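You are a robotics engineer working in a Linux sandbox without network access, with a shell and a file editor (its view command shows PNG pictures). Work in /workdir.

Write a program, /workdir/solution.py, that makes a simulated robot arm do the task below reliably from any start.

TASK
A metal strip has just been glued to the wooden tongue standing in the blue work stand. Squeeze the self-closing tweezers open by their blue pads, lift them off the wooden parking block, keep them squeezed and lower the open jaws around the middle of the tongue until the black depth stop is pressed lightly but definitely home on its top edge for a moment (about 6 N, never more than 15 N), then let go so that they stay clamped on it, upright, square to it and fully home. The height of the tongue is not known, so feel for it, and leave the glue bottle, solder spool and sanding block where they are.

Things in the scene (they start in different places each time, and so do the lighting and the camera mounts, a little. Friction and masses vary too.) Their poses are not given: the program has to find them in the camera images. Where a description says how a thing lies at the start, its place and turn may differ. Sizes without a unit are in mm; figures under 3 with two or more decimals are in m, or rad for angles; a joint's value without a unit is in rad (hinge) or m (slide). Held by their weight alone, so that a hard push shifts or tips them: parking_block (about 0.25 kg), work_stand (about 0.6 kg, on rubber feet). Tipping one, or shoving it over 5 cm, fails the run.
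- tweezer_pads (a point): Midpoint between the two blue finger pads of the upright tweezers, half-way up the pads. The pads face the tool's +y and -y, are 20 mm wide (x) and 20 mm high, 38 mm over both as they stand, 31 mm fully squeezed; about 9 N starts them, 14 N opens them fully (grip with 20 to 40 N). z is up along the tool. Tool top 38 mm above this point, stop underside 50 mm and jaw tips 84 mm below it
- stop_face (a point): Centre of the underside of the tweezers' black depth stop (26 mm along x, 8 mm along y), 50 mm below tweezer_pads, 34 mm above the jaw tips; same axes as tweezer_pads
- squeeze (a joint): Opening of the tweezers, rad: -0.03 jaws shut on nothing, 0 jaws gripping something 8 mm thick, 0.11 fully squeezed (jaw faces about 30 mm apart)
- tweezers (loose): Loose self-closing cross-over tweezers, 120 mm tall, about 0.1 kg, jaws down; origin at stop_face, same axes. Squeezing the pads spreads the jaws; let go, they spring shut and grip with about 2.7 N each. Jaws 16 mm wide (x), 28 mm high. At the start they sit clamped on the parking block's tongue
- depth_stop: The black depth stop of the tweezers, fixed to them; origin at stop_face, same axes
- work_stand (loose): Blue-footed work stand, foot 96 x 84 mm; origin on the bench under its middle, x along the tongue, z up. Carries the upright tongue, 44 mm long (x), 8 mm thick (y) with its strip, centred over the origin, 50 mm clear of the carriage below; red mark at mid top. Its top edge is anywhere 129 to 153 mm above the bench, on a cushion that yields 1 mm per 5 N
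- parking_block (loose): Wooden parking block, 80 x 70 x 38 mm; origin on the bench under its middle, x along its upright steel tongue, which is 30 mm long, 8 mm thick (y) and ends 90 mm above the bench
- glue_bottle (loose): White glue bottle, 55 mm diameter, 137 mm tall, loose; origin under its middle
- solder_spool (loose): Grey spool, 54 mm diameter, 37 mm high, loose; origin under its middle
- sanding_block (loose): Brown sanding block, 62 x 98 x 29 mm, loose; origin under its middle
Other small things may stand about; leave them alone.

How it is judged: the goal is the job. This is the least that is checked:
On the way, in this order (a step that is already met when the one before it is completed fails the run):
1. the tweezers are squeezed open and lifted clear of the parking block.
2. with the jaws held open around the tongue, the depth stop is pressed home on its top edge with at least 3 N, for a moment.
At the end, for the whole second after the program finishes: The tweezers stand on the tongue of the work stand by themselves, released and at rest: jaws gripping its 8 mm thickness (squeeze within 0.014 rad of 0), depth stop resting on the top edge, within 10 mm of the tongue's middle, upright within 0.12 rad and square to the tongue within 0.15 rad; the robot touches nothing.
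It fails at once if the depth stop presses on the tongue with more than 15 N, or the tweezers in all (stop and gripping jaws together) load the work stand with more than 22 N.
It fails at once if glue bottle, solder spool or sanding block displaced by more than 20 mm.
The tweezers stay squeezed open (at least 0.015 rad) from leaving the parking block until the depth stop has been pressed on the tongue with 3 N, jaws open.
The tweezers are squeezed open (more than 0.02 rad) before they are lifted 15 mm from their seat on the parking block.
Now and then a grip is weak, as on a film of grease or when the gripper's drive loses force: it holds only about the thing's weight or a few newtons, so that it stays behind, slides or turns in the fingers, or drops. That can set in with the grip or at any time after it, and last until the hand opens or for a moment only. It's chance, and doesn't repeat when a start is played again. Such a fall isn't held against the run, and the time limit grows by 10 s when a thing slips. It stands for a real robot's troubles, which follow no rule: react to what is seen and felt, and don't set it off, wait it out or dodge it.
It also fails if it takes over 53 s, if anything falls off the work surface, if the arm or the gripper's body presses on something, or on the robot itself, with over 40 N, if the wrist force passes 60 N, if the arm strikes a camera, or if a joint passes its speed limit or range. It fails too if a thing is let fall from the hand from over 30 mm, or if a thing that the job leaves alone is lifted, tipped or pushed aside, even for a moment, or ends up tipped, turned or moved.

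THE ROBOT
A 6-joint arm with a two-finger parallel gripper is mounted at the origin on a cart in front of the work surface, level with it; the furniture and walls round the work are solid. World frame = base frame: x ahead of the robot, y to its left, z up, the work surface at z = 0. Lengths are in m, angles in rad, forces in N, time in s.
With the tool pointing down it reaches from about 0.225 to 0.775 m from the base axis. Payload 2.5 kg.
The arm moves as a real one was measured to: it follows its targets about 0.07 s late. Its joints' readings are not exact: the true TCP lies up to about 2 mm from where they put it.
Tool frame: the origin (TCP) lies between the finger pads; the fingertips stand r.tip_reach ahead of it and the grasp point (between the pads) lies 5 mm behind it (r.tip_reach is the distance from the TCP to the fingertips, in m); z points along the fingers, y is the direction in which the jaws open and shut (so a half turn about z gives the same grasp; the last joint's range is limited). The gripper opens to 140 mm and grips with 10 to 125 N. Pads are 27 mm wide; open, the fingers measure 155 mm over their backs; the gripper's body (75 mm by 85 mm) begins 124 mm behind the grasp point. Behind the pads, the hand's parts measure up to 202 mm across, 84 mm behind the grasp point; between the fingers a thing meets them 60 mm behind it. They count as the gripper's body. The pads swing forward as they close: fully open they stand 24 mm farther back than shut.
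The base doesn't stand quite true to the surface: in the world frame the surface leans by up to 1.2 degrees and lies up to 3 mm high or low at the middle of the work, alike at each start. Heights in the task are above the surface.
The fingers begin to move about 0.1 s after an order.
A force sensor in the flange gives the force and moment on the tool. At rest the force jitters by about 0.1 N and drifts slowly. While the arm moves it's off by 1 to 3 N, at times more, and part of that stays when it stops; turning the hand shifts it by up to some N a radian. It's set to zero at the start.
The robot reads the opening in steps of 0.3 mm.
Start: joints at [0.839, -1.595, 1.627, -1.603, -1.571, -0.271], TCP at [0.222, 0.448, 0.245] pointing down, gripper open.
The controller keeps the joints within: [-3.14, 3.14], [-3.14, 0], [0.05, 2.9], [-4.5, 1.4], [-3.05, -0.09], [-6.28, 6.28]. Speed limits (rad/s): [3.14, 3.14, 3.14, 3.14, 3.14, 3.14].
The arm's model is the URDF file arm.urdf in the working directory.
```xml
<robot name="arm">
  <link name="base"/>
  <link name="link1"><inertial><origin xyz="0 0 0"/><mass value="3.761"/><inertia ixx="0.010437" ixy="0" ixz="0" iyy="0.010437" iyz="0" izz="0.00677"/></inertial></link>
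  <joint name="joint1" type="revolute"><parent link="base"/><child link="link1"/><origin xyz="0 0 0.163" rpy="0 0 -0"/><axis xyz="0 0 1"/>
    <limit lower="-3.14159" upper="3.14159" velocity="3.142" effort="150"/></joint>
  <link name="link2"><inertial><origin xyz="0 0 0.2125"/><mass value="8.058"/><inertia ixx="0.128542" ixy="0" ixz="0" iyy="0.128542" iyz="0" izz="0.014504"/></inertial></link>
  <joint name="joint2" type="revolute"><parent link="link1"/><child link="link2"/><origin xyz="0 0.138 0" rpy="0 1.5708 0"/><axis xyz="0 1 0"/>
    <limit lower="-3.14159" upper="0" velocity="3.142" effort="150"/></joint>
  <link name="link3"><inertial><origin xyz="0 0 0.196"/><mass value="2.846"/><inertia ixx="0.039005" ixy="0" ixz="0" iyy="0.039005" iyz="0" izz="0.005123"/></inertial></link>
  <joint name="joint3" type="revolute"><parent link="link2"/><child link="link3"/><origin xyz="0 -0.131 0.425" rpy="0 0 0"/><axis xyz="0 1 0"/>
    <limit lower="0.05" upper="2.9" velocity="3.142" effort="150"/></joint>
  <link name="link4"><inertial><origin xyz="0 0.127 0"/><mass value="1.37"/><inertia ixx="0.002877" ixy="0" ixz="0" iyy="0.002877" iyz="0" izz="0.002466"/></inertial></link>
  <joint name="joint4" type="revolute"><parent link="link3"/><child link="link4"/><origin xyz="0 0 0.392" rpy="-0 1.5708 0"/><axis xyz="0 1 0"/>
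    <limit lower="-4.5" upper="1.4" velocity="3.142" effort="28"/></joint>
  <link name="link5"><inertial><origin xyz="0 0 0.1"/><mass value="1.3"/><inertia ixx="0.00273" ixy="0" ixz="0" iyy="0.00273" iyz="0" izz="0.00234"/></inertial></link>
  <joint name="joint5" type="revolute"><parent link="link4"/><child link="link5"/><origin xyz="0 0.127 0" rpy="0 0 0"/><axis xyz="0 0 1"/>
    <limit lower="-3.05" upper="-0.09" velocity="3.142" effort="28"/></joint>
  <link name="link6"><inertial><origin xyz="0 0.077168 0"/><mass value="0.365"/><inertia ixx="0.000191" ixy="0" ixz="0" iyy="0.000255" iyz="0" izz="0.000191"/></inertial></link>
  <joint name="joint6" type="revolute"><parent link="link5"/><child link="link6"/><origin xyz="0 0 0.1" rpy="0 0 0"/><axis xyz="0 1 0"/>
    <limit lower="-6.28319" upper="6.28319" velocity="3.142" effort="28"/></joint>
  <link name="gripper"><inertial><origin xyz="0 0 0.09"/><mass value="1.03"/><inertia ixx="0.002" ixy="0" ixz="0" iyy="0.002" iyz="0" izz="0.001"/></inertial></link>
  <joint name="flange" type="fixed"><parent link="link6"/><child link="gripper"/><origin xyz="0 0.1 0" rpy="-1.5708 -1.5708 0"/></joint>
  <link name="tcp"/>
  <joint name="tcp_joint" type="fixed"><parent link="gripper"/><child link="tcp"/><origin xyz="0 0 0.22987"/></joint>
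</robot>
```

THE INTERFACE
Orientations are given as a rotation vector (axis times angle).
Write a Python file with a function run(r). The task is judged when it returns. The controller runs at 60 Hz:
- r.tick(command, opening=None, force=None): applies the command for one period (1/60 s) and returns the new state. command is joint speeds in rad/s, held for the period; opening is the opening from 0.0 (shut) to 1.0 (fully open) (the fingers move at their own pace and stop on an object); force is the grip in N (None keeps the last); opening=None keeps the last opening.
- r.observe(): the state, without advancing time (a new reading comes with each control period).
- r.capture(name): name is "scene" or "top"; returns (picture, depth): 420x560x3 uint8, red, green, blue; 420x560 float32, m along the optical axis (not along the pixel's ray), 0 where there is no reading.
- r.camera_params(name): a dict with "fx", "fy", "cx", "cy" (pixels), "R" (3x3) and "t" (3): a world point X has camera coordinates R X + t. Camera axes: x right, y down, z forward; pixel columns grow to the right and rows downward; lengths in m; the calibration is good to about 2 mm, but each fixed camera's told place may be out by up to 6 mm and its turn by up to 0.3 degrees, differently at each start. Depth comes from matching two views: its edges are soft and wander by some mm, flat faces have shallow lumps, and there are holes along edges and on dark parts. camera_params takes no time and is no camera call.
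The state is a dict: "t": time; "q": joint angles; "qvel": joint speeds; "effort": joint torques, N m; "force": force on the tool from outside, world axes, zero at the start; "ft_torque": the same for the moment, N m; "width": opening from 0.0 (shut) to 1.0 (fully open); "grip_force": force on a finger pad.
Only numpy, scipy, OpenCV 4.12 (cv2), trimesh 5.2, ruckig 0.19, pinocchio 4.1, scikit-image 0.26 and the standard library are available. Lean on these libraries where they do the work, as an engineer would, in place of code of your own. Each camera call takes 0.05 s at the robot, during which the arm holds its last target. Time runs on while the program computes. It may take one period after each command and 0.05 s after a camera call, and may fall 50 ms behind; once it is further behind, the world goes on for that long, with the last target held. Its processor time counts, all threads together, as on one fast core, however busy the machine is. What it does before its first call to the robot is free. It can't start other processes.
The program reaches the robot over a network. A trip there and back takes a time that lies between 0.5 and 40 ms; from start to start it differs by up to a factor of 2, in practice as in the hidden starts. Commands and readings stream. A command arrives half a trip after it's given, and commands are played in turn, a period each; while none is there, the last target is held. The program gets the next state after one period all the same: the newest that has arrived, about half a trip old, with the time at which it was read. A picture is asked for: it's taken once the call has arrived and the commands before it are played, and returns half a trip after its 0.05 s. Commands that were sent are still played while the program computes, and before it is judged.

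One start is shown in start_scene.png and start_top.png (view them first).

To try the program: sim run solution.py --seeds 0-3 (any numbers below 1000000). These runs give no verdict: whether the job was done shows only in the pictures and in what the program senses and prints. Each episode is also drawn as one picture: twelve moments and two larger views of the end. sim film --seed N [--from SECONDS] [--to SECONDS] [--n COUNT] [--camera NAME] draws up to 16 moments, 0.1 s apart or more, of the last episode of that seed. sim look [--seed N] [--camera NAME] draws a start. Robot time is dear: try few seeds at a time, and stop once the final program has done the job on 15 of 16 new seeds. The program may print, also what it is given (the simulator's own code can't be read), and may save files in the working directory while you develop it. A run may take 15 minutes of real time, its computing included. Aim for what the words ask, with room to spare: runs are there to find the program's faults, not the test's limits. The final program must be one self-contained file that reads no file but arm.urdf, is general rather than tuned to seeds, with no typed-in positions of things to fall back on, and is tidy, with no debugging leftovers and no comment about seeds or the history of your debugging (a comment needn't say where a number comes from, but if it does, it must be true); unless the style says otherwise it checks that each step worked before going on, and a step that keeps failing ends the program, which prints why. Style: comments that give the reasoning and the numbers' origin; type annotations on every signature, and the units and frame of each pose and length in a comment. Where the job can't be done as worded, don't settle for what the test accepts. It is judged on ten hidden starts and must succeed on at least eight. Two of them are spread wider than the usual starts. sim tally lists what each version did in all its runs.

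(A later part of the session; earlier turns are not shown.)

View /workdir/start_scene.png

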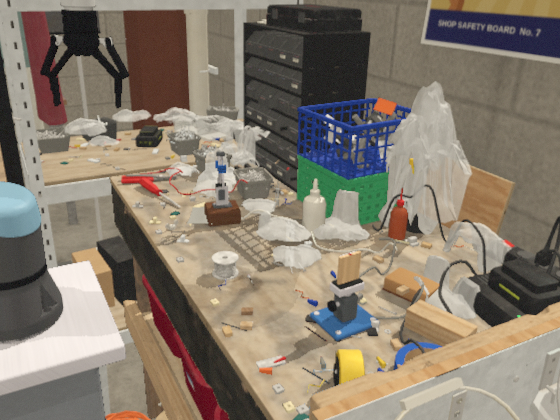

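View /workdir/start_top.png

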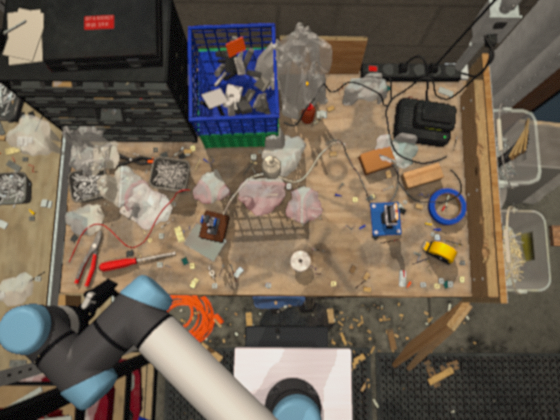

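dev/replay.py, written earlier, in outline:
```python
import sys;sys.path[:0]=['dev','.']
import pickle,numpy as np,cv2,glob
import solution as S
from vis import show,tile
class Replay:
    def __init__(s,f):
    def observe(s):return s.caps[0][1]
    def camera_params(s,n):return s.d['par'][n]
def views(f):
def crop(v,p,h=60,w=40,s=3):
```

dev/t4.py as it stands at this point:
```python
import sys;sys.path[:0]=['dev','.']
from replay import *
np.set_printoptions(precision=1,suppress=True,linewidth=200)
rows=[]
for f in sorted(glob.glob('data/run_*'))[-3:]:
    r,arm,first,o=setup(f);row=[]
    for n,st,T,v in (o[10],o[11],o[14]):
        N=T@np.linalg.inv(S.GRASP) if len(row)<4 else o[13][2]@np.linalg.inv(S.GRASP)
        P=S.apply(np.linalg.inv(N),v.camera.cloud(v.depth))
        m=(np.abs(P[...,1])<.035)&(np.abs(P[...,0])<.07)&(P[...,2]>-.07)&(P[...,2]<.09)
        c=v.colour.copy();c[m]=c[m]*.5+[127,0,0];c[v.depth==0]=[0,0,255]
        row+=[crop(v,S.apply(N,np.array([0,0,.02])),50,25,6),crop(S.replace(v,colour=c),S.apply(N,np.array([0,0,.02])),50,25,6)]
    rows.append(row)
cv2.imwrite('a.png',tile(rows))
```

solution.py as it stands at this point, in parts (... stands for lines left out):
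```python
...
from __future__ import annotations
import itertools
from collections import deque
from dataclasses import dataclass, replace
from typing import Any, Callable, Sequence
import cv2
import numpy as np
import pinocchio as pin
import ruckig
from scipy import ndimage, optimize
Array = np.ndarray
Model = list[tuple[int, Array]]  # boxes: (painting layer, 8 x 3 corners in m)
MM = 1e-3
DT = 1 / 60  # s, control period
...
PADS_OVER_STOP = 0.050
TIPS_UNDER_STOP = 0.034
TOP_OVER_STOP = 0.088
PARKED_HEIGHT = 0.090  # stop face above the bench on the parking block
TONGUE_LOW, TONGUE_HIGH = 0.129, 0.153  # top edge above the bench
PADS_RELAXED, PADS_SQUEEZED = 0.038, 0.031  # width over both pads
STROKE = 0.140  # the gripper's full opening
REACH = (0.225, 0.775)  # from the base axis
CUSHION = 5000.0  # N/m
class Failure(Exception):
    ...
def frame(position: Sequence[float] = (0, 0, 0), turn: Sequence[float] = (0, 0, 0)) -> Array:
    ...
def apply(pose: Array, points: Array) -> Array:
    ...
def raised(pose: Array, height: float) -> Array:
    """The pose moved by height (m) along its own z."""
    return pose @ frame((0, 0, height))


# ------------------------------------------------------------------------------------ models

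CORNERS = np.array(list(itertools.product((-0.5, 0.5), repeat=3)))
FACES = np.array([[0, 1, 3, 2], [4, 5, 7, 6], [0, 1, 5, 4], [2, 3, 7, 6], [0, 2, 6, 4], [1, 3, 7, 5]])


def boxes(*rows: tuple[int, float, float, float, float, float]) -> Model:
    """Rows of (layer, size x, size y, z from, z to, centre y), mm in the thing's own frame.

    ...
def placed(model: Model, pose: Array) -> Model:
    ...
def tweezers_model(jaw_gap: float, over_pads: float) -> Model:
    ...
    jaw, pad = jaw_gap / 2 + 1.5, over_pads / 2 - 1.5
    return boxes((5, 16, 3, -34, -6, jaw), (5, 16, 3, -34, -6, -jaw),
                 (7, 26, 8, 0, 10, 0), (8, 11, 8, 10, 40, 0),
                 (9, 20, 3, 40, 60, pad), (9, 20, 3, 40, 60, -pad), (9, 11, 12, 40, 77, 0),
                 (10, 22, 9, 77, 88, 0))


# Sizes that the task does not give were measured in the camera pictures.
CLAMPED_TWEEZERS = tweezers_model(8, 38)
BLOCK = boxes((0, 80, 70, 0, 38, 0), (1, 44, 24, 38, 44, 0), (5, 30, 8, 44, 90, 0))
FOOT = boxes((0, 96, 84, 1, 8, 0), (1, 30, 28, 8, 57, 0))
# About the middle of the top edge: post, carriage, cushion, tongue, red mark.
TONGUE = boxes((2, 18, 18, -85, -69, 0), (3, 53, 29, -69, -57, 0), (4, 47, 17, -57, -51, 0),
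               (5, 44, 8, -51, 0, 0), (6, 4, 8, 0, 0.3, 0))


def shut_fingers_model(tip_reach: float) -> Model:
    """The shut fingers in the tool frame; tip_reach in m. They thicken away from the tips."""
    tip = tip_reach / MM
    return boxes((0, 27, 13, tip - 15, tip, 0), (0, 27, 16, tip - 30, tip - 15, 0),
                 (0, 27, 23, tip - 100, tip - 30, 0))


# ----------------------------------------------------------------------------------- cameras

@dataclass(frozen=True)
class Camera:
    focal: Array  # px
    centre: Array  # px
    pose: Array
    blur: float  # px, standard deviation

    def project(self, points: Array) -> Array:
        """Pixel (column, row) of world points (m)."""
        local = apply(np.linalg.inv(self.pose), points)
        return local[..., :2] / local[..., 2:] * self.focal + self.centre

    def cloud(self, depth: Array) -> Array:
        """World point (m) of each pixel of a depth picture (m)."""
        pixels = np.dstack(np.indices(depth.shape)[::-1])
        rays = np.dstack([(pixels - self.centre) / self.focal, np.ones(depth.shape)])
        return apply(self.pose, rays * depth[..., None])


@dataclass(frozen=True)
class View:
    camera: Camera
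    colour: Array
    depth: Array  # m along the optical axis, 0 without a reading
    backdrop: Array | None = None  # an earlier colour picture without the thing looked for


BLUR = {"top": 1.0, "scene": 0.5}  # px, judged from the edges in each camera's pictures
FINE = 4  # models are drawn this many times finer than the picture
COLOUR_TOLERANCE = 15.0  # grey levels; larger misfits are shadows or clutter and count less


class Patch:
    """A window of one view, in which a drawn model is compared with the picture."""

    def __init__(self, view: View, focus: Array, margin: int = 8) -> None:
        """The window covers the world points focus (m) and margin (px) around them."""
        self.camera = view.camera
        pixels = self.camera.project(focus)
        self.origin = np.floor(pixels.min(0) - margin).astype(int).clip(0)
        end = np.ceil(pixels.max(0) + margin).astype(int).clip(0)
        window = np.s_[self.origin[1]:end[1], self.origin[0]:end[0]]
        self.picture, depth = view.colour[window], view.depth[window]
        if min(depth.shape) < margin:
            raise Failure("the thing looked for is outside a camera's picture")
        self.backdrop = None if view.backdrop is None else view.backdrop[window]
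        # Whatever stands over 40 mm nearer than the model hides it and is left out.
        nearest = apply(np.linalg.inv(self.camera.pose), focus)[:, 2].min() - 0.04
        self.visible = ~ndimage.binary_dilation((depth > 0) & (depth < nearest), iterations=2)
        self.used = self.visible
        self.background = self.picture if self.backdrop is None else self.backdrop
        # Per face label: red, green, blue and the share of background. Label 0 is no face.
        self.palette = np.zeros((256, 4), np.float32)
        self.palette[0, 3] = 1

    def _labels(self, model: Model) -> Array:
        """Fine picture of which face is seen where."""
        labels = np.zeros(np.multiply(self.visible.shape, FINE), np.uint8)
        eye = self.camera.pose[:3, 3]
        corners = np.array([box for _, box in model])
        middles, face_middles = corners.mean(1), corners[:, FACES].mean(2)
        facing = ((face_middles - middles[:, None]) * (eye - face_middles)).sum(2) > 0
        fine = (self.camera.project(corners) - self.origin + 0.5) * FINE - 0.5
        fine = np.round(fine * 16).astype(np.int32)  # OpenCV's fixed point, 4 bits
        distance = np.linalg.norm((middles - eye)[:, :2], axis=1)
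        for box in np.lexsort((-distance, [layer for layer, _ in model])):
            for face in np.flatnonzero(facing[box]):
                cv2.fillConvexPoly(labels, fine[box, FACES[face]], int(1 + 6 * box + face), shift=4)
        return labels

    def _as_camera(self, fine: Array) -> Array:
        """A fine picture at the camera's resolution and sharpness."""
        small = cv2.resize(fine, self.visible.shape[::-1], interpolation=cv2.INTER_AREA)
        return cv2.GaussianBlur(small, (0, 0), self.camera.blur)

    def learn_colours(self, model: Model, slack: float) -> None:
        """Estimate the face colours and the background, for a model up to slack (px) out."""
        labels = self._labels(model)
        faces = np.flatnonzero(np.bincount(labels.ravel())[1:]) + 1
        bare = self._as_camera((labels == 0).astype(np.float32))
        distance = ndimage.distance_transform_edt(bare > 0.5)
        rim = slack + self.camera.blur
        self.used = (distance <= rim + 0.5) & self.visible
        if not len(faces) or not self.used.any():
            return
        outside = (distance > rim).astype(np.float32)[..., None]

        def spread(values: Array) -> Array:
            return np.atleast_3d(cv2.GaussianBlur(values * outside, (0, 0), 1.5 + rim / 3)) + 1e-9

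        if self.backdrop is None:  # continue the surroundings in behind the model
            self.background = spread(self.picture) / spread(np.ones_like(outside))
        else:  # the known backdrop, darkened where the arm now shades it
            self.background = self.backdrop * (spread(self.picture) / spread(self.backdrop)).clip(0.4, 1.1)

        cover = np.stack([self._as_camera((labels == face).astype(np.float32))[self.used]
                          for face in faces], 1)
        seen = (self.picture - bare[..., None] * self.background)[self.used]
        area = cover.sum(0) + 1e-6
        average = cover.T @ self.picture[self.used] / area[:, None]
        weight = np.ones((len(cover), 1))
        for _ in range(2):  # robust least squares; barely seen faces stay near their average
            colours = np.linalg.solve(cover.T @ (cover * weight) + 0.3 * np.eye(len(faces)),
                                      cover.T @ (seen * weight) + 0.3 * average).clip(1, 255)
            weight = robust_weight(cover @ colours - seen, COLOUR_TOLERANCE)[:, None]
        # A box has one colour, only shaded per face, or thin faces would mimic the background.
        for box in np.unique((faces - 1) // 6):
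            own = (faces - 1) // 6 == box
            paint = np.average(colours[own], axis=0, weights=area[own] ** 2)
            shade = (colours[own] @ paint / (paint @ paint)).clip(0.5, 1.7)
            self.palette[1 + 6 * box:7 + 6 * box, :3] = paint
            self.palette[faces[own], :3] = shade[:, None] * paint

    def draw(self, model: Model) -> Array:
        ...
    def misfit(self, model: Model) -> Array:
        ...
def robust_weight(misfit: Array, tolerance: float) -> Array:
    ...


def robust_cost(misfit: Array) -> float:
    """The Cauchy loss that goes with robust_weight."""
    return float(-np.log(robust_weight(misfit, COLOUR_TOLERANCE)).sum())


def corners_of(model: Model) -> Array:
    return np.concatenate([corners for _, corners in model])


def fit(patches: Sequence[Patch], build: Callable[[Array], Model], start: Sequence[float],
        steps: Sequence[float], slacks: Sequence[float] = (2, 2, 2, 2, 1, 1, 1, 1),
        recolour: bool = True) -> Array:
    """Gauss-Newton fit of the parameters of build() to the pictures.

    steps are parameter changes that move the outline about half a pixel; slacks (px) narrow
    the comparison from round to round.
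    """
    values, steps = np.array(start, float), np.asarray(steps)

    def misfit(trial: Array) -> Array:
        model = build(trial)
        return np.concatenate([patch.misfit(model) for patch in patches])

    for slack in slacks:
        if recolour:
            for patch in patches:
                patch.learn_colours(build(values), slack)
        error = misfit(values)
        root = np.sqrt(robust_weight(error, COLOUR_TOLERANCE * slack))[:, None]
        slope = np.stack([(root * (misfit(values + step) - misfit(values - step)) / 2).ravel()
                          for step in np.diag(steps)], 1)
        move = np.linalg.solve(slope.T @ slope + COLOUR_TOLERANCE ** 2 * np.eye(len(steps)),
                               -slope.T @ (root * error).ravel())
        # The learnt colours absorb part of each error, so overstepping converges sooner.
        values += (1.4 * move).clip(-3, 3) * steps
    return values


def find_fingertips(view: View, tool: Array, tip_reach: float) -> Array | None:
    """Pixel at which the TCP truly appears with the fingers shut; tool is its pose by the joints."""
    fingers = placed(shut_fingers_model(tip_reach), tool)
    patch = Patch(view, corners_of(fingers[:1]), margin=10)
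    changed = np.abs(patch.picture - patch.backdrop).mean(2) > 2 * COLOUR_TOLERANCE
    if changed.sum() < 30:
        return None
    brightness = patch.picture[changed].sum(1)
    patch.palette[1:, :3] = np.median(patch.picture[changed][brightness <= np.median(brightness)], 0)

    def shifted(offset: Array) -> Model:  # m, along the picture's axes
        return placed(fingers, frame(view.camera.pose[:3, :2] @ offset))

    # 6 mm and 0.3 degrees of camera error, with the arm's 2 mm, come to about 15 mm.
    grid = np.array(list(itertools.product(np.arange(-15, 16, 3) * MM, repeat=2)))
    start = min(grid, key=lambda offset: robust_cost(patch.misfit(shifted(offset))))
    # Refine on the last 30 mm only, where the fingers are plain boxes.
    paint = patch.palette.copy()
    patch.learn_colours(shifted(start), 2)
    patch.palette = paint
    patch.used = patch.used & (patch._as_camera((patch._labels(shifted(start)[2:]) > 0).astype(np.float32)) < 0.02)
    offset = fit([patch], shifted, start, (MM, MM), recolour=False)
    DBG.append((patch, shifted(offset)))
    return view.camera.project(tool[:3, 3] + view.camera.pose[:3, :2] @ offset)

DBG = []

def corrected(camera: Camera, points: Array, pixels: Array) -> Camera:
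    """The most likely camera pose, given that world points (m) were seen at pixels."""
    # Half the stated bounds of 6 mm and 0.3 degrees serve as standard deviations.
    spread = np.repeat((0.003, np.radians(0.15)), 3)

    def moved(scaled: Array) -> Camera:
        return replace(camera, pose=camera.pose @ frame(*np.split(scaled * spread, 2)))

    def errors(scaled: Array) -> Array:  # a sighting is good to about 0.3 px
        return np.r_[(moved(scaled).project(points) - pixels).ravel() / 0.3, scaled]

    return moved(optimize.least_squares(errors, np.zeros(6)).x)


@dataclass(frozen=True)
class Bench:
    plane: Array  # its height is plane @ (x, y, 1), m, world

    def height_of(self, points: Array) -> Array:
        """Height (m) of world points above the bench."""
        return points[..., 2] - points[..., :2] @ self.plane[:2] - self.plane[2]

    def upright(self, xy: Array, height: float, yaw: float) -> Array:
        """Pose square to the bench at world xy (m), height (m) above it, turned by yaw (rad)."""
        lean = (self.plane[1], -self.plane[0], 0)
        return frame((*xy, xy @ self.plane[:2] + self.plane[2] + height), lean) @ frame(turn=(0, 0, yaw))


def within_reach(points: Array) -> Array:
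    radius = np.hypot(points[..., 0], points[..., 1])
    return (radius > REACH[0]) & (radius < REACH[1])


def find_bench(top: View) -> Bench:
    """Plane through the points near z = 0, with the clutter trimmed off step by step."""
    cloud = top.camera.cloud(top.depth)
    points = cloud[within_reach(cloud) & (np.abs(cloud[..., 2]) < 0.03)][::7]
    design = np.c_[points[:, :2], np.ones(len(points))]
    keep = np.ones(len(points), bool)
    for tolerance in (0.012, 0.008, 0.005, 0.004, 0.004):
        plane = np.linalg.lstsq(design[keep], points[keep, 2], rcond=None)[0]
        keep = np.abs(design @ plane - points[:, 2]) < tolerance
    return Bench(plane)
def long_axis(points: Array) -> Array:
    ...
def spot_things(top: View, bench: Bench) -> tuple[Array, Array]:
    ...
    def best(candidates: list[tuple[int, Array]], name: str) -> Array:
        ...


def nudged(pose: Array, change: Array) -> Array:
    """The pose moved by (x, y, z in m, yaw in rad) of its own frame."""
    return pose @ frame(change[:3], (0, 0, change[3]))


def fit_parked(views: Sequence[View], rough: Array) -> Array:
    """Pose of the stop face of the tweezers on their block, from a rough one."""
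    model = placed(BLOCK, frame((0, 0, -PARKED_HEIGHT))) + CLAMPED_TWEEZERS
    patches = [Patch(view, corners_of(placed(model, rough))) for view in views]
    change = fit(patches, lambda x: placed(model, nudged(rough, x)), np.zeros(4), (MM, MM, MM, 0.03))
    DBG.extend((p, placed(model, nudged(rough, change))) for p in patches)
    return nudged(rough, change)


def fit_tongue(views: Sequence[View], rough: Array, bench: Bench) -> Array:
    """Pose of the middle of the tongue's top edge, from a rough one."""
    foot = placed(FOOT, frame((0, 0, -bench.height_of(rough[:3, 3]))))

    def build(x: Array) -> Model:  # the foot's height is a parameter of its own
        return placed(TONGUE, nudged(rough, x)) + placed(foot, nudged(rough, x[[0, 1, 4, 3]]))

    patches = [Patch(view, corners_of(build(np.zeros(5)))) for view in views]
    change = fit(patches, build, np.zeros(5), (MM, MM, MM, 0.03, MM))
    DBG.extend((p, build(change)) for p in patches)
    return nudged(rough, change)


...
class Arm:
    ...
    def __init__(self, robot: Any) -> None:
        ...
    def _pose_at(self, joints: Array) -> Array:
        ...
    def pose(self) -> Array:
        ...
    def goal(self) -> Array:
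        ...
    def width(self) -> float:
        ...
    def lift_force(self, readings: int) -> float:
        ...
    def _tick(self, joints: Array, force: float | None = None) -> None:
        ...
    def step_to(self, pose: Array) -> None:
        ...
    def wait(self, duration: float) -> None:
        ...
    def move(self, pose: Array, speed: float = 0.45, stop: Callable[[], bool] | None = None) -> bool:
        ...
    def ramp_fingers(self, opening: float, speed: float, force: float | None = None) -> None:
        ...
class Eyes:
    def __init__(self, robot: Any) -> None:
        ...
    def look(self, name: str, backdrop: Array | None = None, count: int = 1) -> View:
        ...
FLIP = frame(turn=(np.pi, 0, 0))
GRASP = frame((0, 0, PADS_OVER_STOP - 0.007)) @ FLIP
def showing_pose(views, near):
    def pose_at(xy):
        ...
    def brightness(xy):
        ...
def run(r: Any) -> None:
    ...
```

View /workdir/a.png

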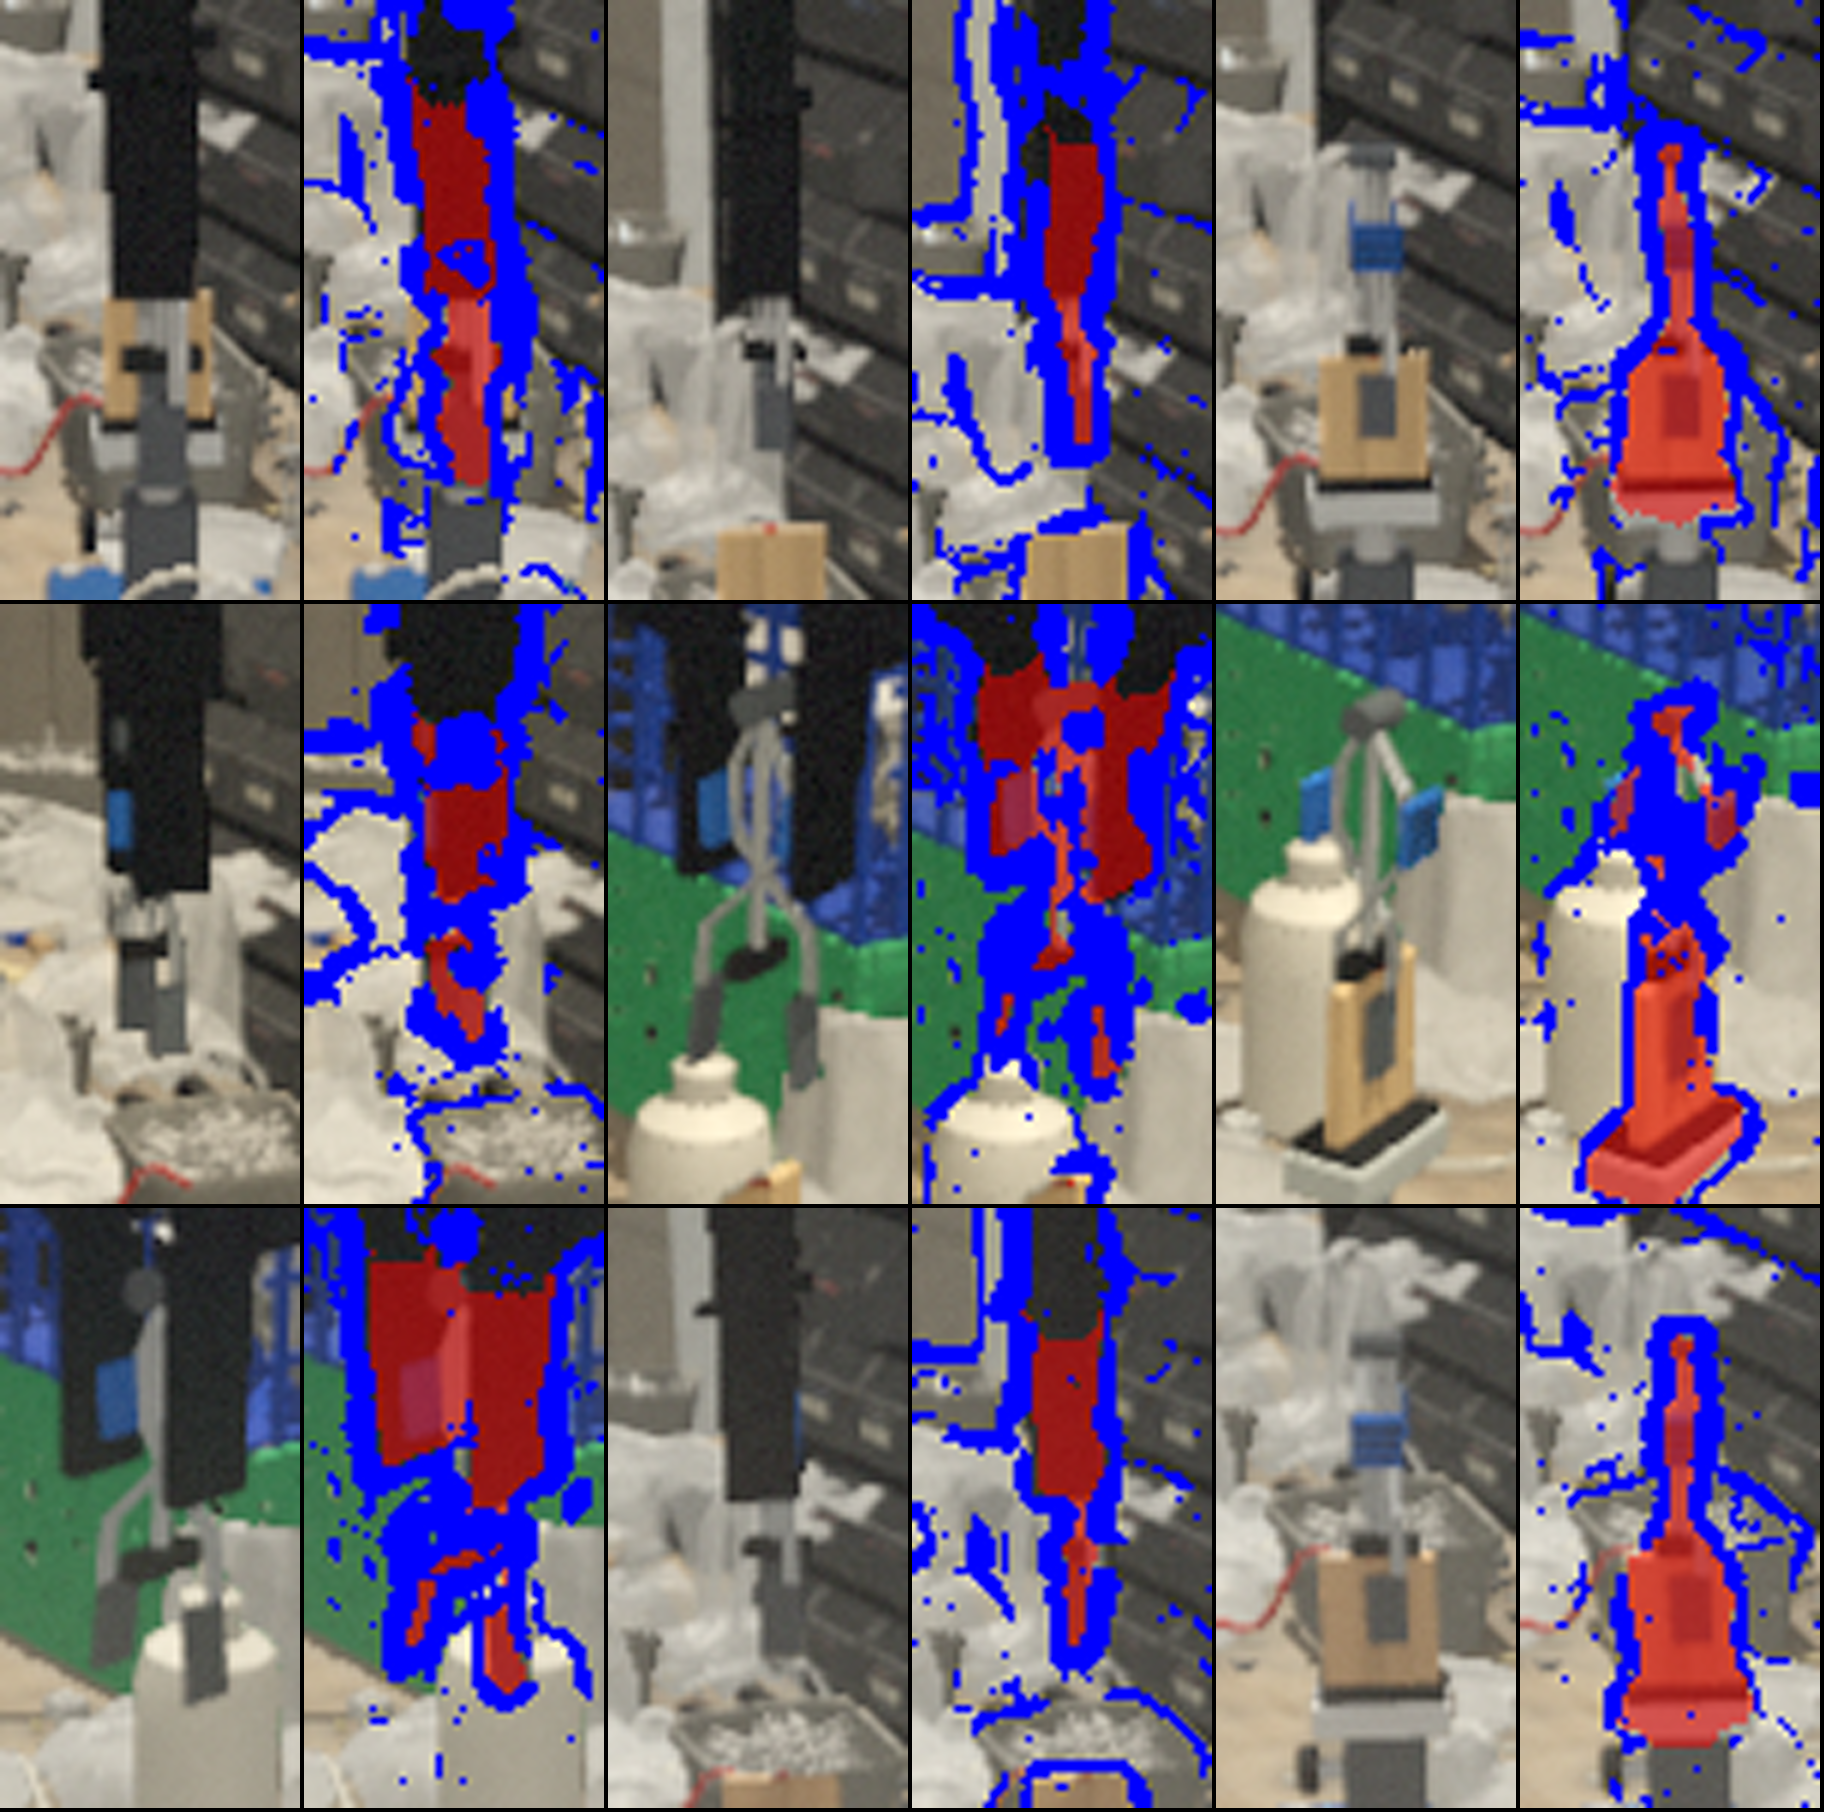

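```bash
cd /workdir; python3 - <<'E'
s=open('dev/part_vision.py').read()
a=s.index('CORNERS = np.array');b=s.index('# ----------------------------------------------------------------------------------- cameras')
s=s[:a]+'''# Sizes that the task does not give were measured in the camera pictures.

CORNERS = np.array(list(itertools.product((-0.5, 0.5), (-0.5, 0.5), (0, 1))))
FACES = np.array([[0, 1, 3, 2], [4, 6, 7, 5], [0, 4, 5, 1],  # anticlockwise from outside
                  [2, 3, 7, 6], [0, 2, 6, 4], [1, 5, 7, 3]])


def box(layer: int, size: tuple[float, float], z: tuple[float, float], x: float = 0,
        y: tuple[float, float] = (0, 0)) -> tuple[int, Array]:
    """A box of size (x, y) between two heights z, its axis at x and at y there; mm, own frame.

    Both cameras look down, so higher layers are painted over lower ones.
    """
    end = CORNERS[:, 2].astype(int)
    return layer, MM * np.c_[CORNERS[:, 0] * size[0] + x, CORNERS[:, 1] * size[1] + np.take(y, end),
                             np.take(z, end)]


def placed(model: Model, pose: Array) -> Model:
    """The model with its corners (m) in the pose's parent frame."""
    return [(layer, apply(pose, corners)) for layer, corners in model]


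def corners_of(model: Model) -> Array:
    """All corners (m) of a model, in its frame."""
    return np.concatenate([corners for _, corners in model])


def tweezers_model(squeeze: float) -> Model:
    """The tweezers about their stop face, opened by squeeze (rad)."""
    half = [box(5, (16, 3), (-34, -6), 0, (5.5, 5.5)),  # jaw
            box(7, (5, 3), (-6, 14), -4.5, (6, 6)),  # the leg, crossing over to the far pad
            box(8, (5, 3), (14, 46), -4.5, (6, -13)),
            box(9, (5, 3), (46, 78), -4.5, (-13, -2)),
            box(9, (20, 3), (40, 60), 0, (-17.5, -17.5))]  # pad
    hinge = (0, 0, 0.082)  # m; 0.11 rad about it gives the task's jaw gap and pad width
    half = placed(half, frame(hinge, (squeeze, 0, 0)) @ frame(np.negative(hinge)))
    middle = [box(7, (26, 8), (0, 8)), box(8, (4, 4), (8, 77)), box(10, (22, 10), (77, 88))]
    return half + placed(half, frame(turn=(0, 0, np.pi))) + middle


# Usual look of each of those boxes: red, green, blue.
DARK, STEEL, BLUE, BLACK = (80, 80, 80), (145, 145, 145), (45, 80, 150), (38, 38, 36)
TWEEZERS_COLOURS = np.array(2 * [DARK, STEEL, STEEL, STEEL, BLUE] + [BLACK, STEEL, DARK])
CLAMPED, SQUEEZED = tweezers_model(0), tweezers_model(0.11)

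# About the middle of its tongue's top edge: wood, base plate, steel tongue.
BLOCK = [box(0, (80, 70), (-90, -52)), box(1, (44, 24), (-52, -46)), box(5, (30, 8), (-46, 0))]
# The stand about its origin: foot, column.
FOOT = [box(0, (96, 84), (1, 8)), box(1, (30, 28), (8, 57))]
# Its upper part about the middle of the top edge: post, carriage, cushion, red mark, tongue.
CARRIAGE = [box(2, (18, 18), (-85, -69)), box(3, (53, 29), (-69, -57)), box(4, (47, 17), (-57, -51)),
            box(6, (4, 8), (0, 0.3)), box(5, (44, 8), (-51, 0))]


def fingers_model(tip_reach: float, gap: float) -> Model:
    """The fingers in the tool frame, tips first; tip_reach and gap in m. They thicken upwards."""
    tip = tip_reach / MM
    return [box(0, (27, thickness), (tip - back, tip - front), 0, (y, y))
            for thickness, front, back in ((6.5, 0, 15), (8, 15, 30), (11.5, 30, 100))
            for y in np.multiply((1, -1), (gap / MM + thickness) / 2)]


'''+s[b:]
s=s.replace('''        middles, face_middles = corners.mean(1), corners[:, FACES].mean(2)
        facing = ((face_middles - middles[:, None]) * (eye - face_middles)).sum(2) > 0
        fine = (self.camera.project(corners) - self.origin + 0.5) * FINE - 0.5
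        fine = np.round(fine * 16).astype(np.int32)  # OpenCV's fixed point, 4 bits
        distance = np.linalg.norm((middles - eye)[:, :2], axis=1)
        for box in np.lexsort((-distance, [layer for layer, _ in model])):
            for face in np.flatnonzero(facing[box]):
                cv2.fillConvexPoly(labels, fine[box, FACES[face]], int(1 + 6 * box + face), shift=4)
''','''        outlines = ((self.camera.project(corners) - self.origin + 0.5) * FINE - 0.5)[:, FACES]
        one, two = outlines[:, :, 1] - outlines[:, :, 0], outlines[:, :, 2] - outlines[:, :, 1]
        facing = one[..., 0] * two[..., 1] < one[..., 1] * two[..., 0]  # still anticlockwise
        outlines = np.round(outlines * 16).astype(np.int32)  # OpenCV's fixed point, 4 bits
        distance = np.linalg.norm((corners.mean(1) - eye)[:, :2], axis=1)
        for part in np.lexsort((-distance, [layer for layer, _ in model])):
            for face in np.flatnonzero(facing[part]):
                cv2.fillConvexPoly(labels, outlines[part, face], int(1 + 6 * part + face), shift=4)
''').replace("for _, box in model","for _, part in model")
s=s.replace('''        for box in np.unique((faces - 1) // 6):
            own = (faces - 1) // 6 == box''','''        for part in np.unique((faces - 1) // 6):
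            own = (faces - 1) // 6 == part''').replace("self.palette[1 + 6 * box:7 + 6 * box, :3]","self.palette[1 + 6 * part:7 + 6 * part, :3]")
s=s.replace('''    def learn_colours(''','''    def cover(self, model: Model) -> Array:
        """The share of each pixel that the model covers."""
        return self._as_camera((self._labels(model) > 0).astype(np.float32))

    def ignore(self, model: Model) -> None:
        """Leave out the pixels that the model covers or borders on."""
        self.visible = self.visible & ~ndimage.binary_dilation(self.cover(model) > 0.1)
        self.used = self.used & self.visible

    def paint(self, colours: Array) -> None:
        """Give each box of the model a colour."""
        self.palette[1:1 + 6 * len(colours), :3] = np.repeat(colours, 6, axis=0)

    def learn_colours(''')
s=s.replace('''def corners_of(model: Model) -> Array:
    return np.concatenate([corners for _, corners in model])


def fit(''','''def search(patch: Patch, build: Callable[[Array], Model], *axes: Sequence[float]) -> Array:
    """The point of a parameter grid at which build() best explains the picture."""
    grid = np.array(list(itertools.product(*axes)))
    return min(grid, key=lambda values: robust_cost(patch.misfit(build(values))))


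def fit(''')
s=s.replace('''= (2, 2, 2, 2, 1, 1, 1, 1),
        recolour: bool = True)''','''= (2, 2, 2, 2, 1, 1, 1, 1))''').replace('''        if recolour:
            for patch in patches:
                patch.learn_colours(build(values), slack)''','''        for patch in patches:
            patch.learn_colours(build(values), slack)''')
a=s.index('def find_fingertips');b=s.index('DBG = []')
s=s[:a]+'''def find_fingertips(view: View, tool: Array, tip_reach: float) -> Array | None:
    """Pixel at which the TCP truly appears with the fingers shut; tool is its pose by the joints."""
    fingers = placed(fingers_model(tip_reach, 0), tool)
    patch = Patch(view, corners_of(fingers[:2]), margin=10)
    changed = patch.picture[np.abs(patch.picture - patch.backdrop).mean(2) > COLOUR_TOLERANCE]
    if len(changed) < 30:  # px; the fingers cover well over 100
        return None
    darker = changed.sum(1) <= np.median(changed.sum(1))
    patch.paint(np.tile(np.median(changed[darker], 0), (len(fingers), 1)), keep=True)

    def shifted(offset: Array) -> Model:  # m, along the picture's axes
        return placed(fingers, frame(view.camera.pose[:3, :2] @ offset))

    # 6 mm and 0.3 degrees of camera error, with the arm's 2 mm, come to about 15 mm.
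    offset = search(patch, shifted, *2 * [np.arange(-15, 16, 3) * MM])
    patch.ignore(shifted(offset)[4:])  # only the last 30 mm of the fingers are plain boxes
    offset = fit([patch], shifted, offset, (MM, MM))
    DBG.append((patch, shifted(offset)))
    return view.camera.project(tool[:3, 3] + view.camera.pose[:3, :2] @ offset)


def displaced(stop: Array, change: Sequence[float]) -> Array:
    """The tweezers' pose after a slip: along their x and z (m), and about the pads' axis (rad)."""
    return raised(raised(stop, PADS_OVER_STOP) @ frame((change[0], 0, change[1]), (0, change[2], 0)),
                  -PADS_OVER_STOP)


def find_tweezers(view: View, expected: Array, model: Model, slides: Array, turns: Array,
                  tongue: Model = (), fingers: Model = ()) -> tuple[Array, float]:
    """How the tweezers are displaced() from the expected stop pose, and how plainly they show.

    Fingers or a tongue hold them in their x-z plane, so one view is enough. slides (m) and turns
    (rad) span the search. The score is the misfit removed per pixel covered, 0 if none is.
    """
    def build(change: Array) -> Model:
        return placed(model, displaced(expected, change)) + list(tongue)

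    extremes = itertools.product([0], slides[[0, -1]], [turns[0], 0, turns[-1]])
    patch = Patch(view, np.concatenate([corners_of(build(change)) for change in extremes]), margin=5)
    if fingers:
        patch.ignore(fingers)
    colours = [TWEEZERS_COLOURS]
    if tongue:
        colours.append([np.median(patch.picture[patch.cover(tongue) > 0.5], 0)])
    patch.paint(np.concatenate(colours))
    change = search(patch, build, [0], slides, turns)
    change = search(patch, build, np.arange(-6, 7, 2) * MM, change[1] + np.arange(-2, 3, 2) * MM,
                    change[2] + np.arange(-3, 4) * 0.04)
    change = fit([patch], build, change, (MM, MM, 0.02), (2, 1, 1, 1, 1))
    area = max((patch.cover(build(change)[:len(model)]) * patch.used).sum(), 30)
    removed = robust_cost((patch.background - patch.picture)[patch.used]) - robust_cost(patch.misfit(build(change)))
    DBG.append((patch, build(change)))
    return change, removed / area


def painted_out(view: View, model: Model) -> Array:
    """The colour picture with the model's pixels filled in from their surroundings."""
    patch = Patch(view, corners_of(model))
    mask = ndimage.binary_dilation(patch.cover(model) > 0.1).astype(np.uint8)
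    colour = view.colour.copy()
    colour[patch.window] = cv2.inpaint(patch.picture.astype(np.uint8), mask, 2, cv2.INPAINT_TELEA)
    return colour


'''+s[b:]
s=s.replace("        window = np.s_[","        self.window = window = np.s_[")
s=s.replace('''colours: Array) -> None:
        """Give each box of the model a colour."""
''','''colours: Array, keep: bool = False) -> None:
        """Give each box of the model a colour; with keep, learn_colours() leaves them alone."""
        self.keep_colours = keep
''').replace('''        self.palette[0, 3] = 1
''','''        self.palette[0, 3] = 1
        self.keep_colours = False
''').replace('''clip(0.4, 1.1)

''','''clip(0.4, 1.1)
        if self.keep_colours:
            return

''')
a=s.index('def fit_parked');b=s.index('def fit_tongue')
s=s[:a]+'''def fit_parked(views: Sequence[View], rough: Array) -> tuple[Array, Array]:
    """Poses of the middle of the parking tongue's top edge and of the stop face on it."""
    def poses(x: Array) -> tuple[Array, Array]:  # the tweezers may sit anywhere along the tongue
        return nudged(rough, x), nudged(rough, x) @ frame((x[4], 0, 0))

    def build(x: Array) -> Model:
        seat, stop = poses(x)
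        return placed(BLOCK, seat) + placed(CLAMPED, stop)

    patches = [Patch(view, corners_of(build(np.zeros(5)))) for view in views]
    change = fit(patches, build, np.zeros(5), (MM, MM, MM, 0.03, MM))
    DBG.extend((p, build(change)) for p in patches)
    return poses(change)


'''+s[b:].replace("placed(TONGUE,","placed(CARRIAGE,")
open('dev/part_vision.py','w').write(s)
E
cat dev/part_vision.py dev/part_job.py > solution.py
cat > dev/t5.py <<'E'
import sys;sys.path[:0]=['dev','.']
from replay import *
import time
np.set_printoptions(precision=1,suppress=True,linewidth=200)
rows=[];rng=np.random.default_rng(0)
for f in sorted(glob.glob('data/run_*'))[-3:]:
    r,arm,first,o=setup(f);S.DBG.clear()
    b=S.find_bench(first['top']);p,t=S.spot_things(first['top'],b);seat,p=S.fit_parked(first.values(),p);t=S.fit_tongue(first.values(),t,b)
    print('seat',seat[:3,3]*1e3,(np.linalg.inv(seat)@p)[0,3]*1e3,t[:3,3]*1e3,'grasped',(np.linalg.inv(p)@o[9][2]@np.linalg.inv(S.GRASP))[:3,3]*1e3)
    bd=S.painted_out(first['scene'],S.placed(S.CLAMPED,p));del S.DBG[2:];del S.DBG[0]
    for n,st,T,v in (o[10],o[11]):
        v=S.replace(v,backdrop=bd);N=T@np.linalg.inv(S.GRASP);t0=time.time()
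        kw=dict(model=S.SQUEEZED,slides=np.arange(-30,21,4)*1e-3,turns=np.arange(-6,7)*.08,fingers=S.placed(S.fingers_model(.014,.031),T))
        c,sc=S.find_tweezers(v,N,**kw);print('held',c*1e3,round(sc,2),round(time.time()-t0,2),end=' | ')
        k=len(S.DBG)
        for _ in range(3):
            e=rng.uniform(-1,1,3)*[.004,.015,.35];N2=S.displaced(N,e);c2,s2=S.find_tweezers(v,N2,**kw)
            D=np.linalg.inv(S.displaced(N,c))@S.displaced(N2,c2);print(np.r_[D[[0,2],3],D[0,2]]*1e3,round(s2,2),end=' ')
        print('absent',S.find_tweezers(S.replace(o[5][3],backdrop=bd) if 0 else S.replace(v,colour=first['scene'].colour),N,**kw)[1]);del S.DBG[k:]
    for v,N,tg in((o[14][3],t,S.placed(S.CARRIAGE[-1:],t)),(first['scene'],seat,S.placed(S.BLOCK[-1:],seat)),(o[14][3],seat,S.placed(S.BLOCK[-1:],seat)),(first['scene'],t,S.placed(S.CARRIAGE[-1:],t))):
        t0=time.time();c,sc=S.find_tweezers(S.replace(v,backdrop=bd),N,S.CLAMPED,np.arange(-4,29,4)*1e-3,np.arange(-4,5)*.08,tongue=tg);print('seated',c*1e3,round(sc,2),round(time.time()-t0,2))
    rows.append(sum([show([a],m,3) for a,m in S.DBG[:5]],[]))
cv2.imwrite('a.png',tile(rows))
E
OMP_NUM_THREADS=1 python3 dev/t5.py
```

View /workdir/a.png

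```text
Traceback (most recent call last):
  File "/workdir/dev/t5.py", line 7, in <module>
    r,arm,first,o=setup(f);S.DBG.clear()
                  ~~~~~^^^
  File "/workdir/dev/replay.py", line 22, in setup
    px=S.find_fingertips(S.replace(v,backdrop=first[n].colour),T,.014)
  File "/workdir/solution.py", line 329, in find_fingertips
    offset = search(patch, shifted, *2 * [np.arange(-15, 16, 3) * MM])
  File "/workdir/solution.py", line 285, in search
    return min(grid, key=lambda values: robust_cost(patch.misfit(build(values))))
  File "/workdir/solution.py", line 285, in <lambda>
    return min(grid, key=lambda values: robust_cost(patch.misfit(build(values))))
                                                    ~~~~~~~~~~~~^^^^^^^^^^^^^^^
  File "/workdir/solution.py", line 269, in misfit
    return (self.draw(model) - self.picture)[self.used]
            ~~~~~~~~~^^^^^^^
  File "/workdir/solution.py", line 264, in draw
    drawn = self._as_camera(self.palette.take(self._labels(model), axis=0))
                                              ~~~~~~~~~~~~^^^^^^^
  File "/workdir/solution.py", line 193, in _labels
    outlines = ((self.camera.project(corners) - self.origin + 0.5) * FINE - 0.5)[:, FACES]
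                 ~~~~~~~~~~~~~~~~~~~^^^^^^^^^
  File "/workdir/solution.py", line 141, in project
    local = apply(np.linalg.inv(self.pose), points)
  File "/workdir/solution.py", line 57, in apply
    return points @ pose[:3, :3].T + pose[:3, 3]
           ~~~~~~~^~~~~~~~~~~~~~~~
ValueError: matmul: Input operand 1 has a mismatch in its core dimension 0, with gufunc signature (n?,k),(k,m?)->(n?,m?) (size 3 is different from 6)
```

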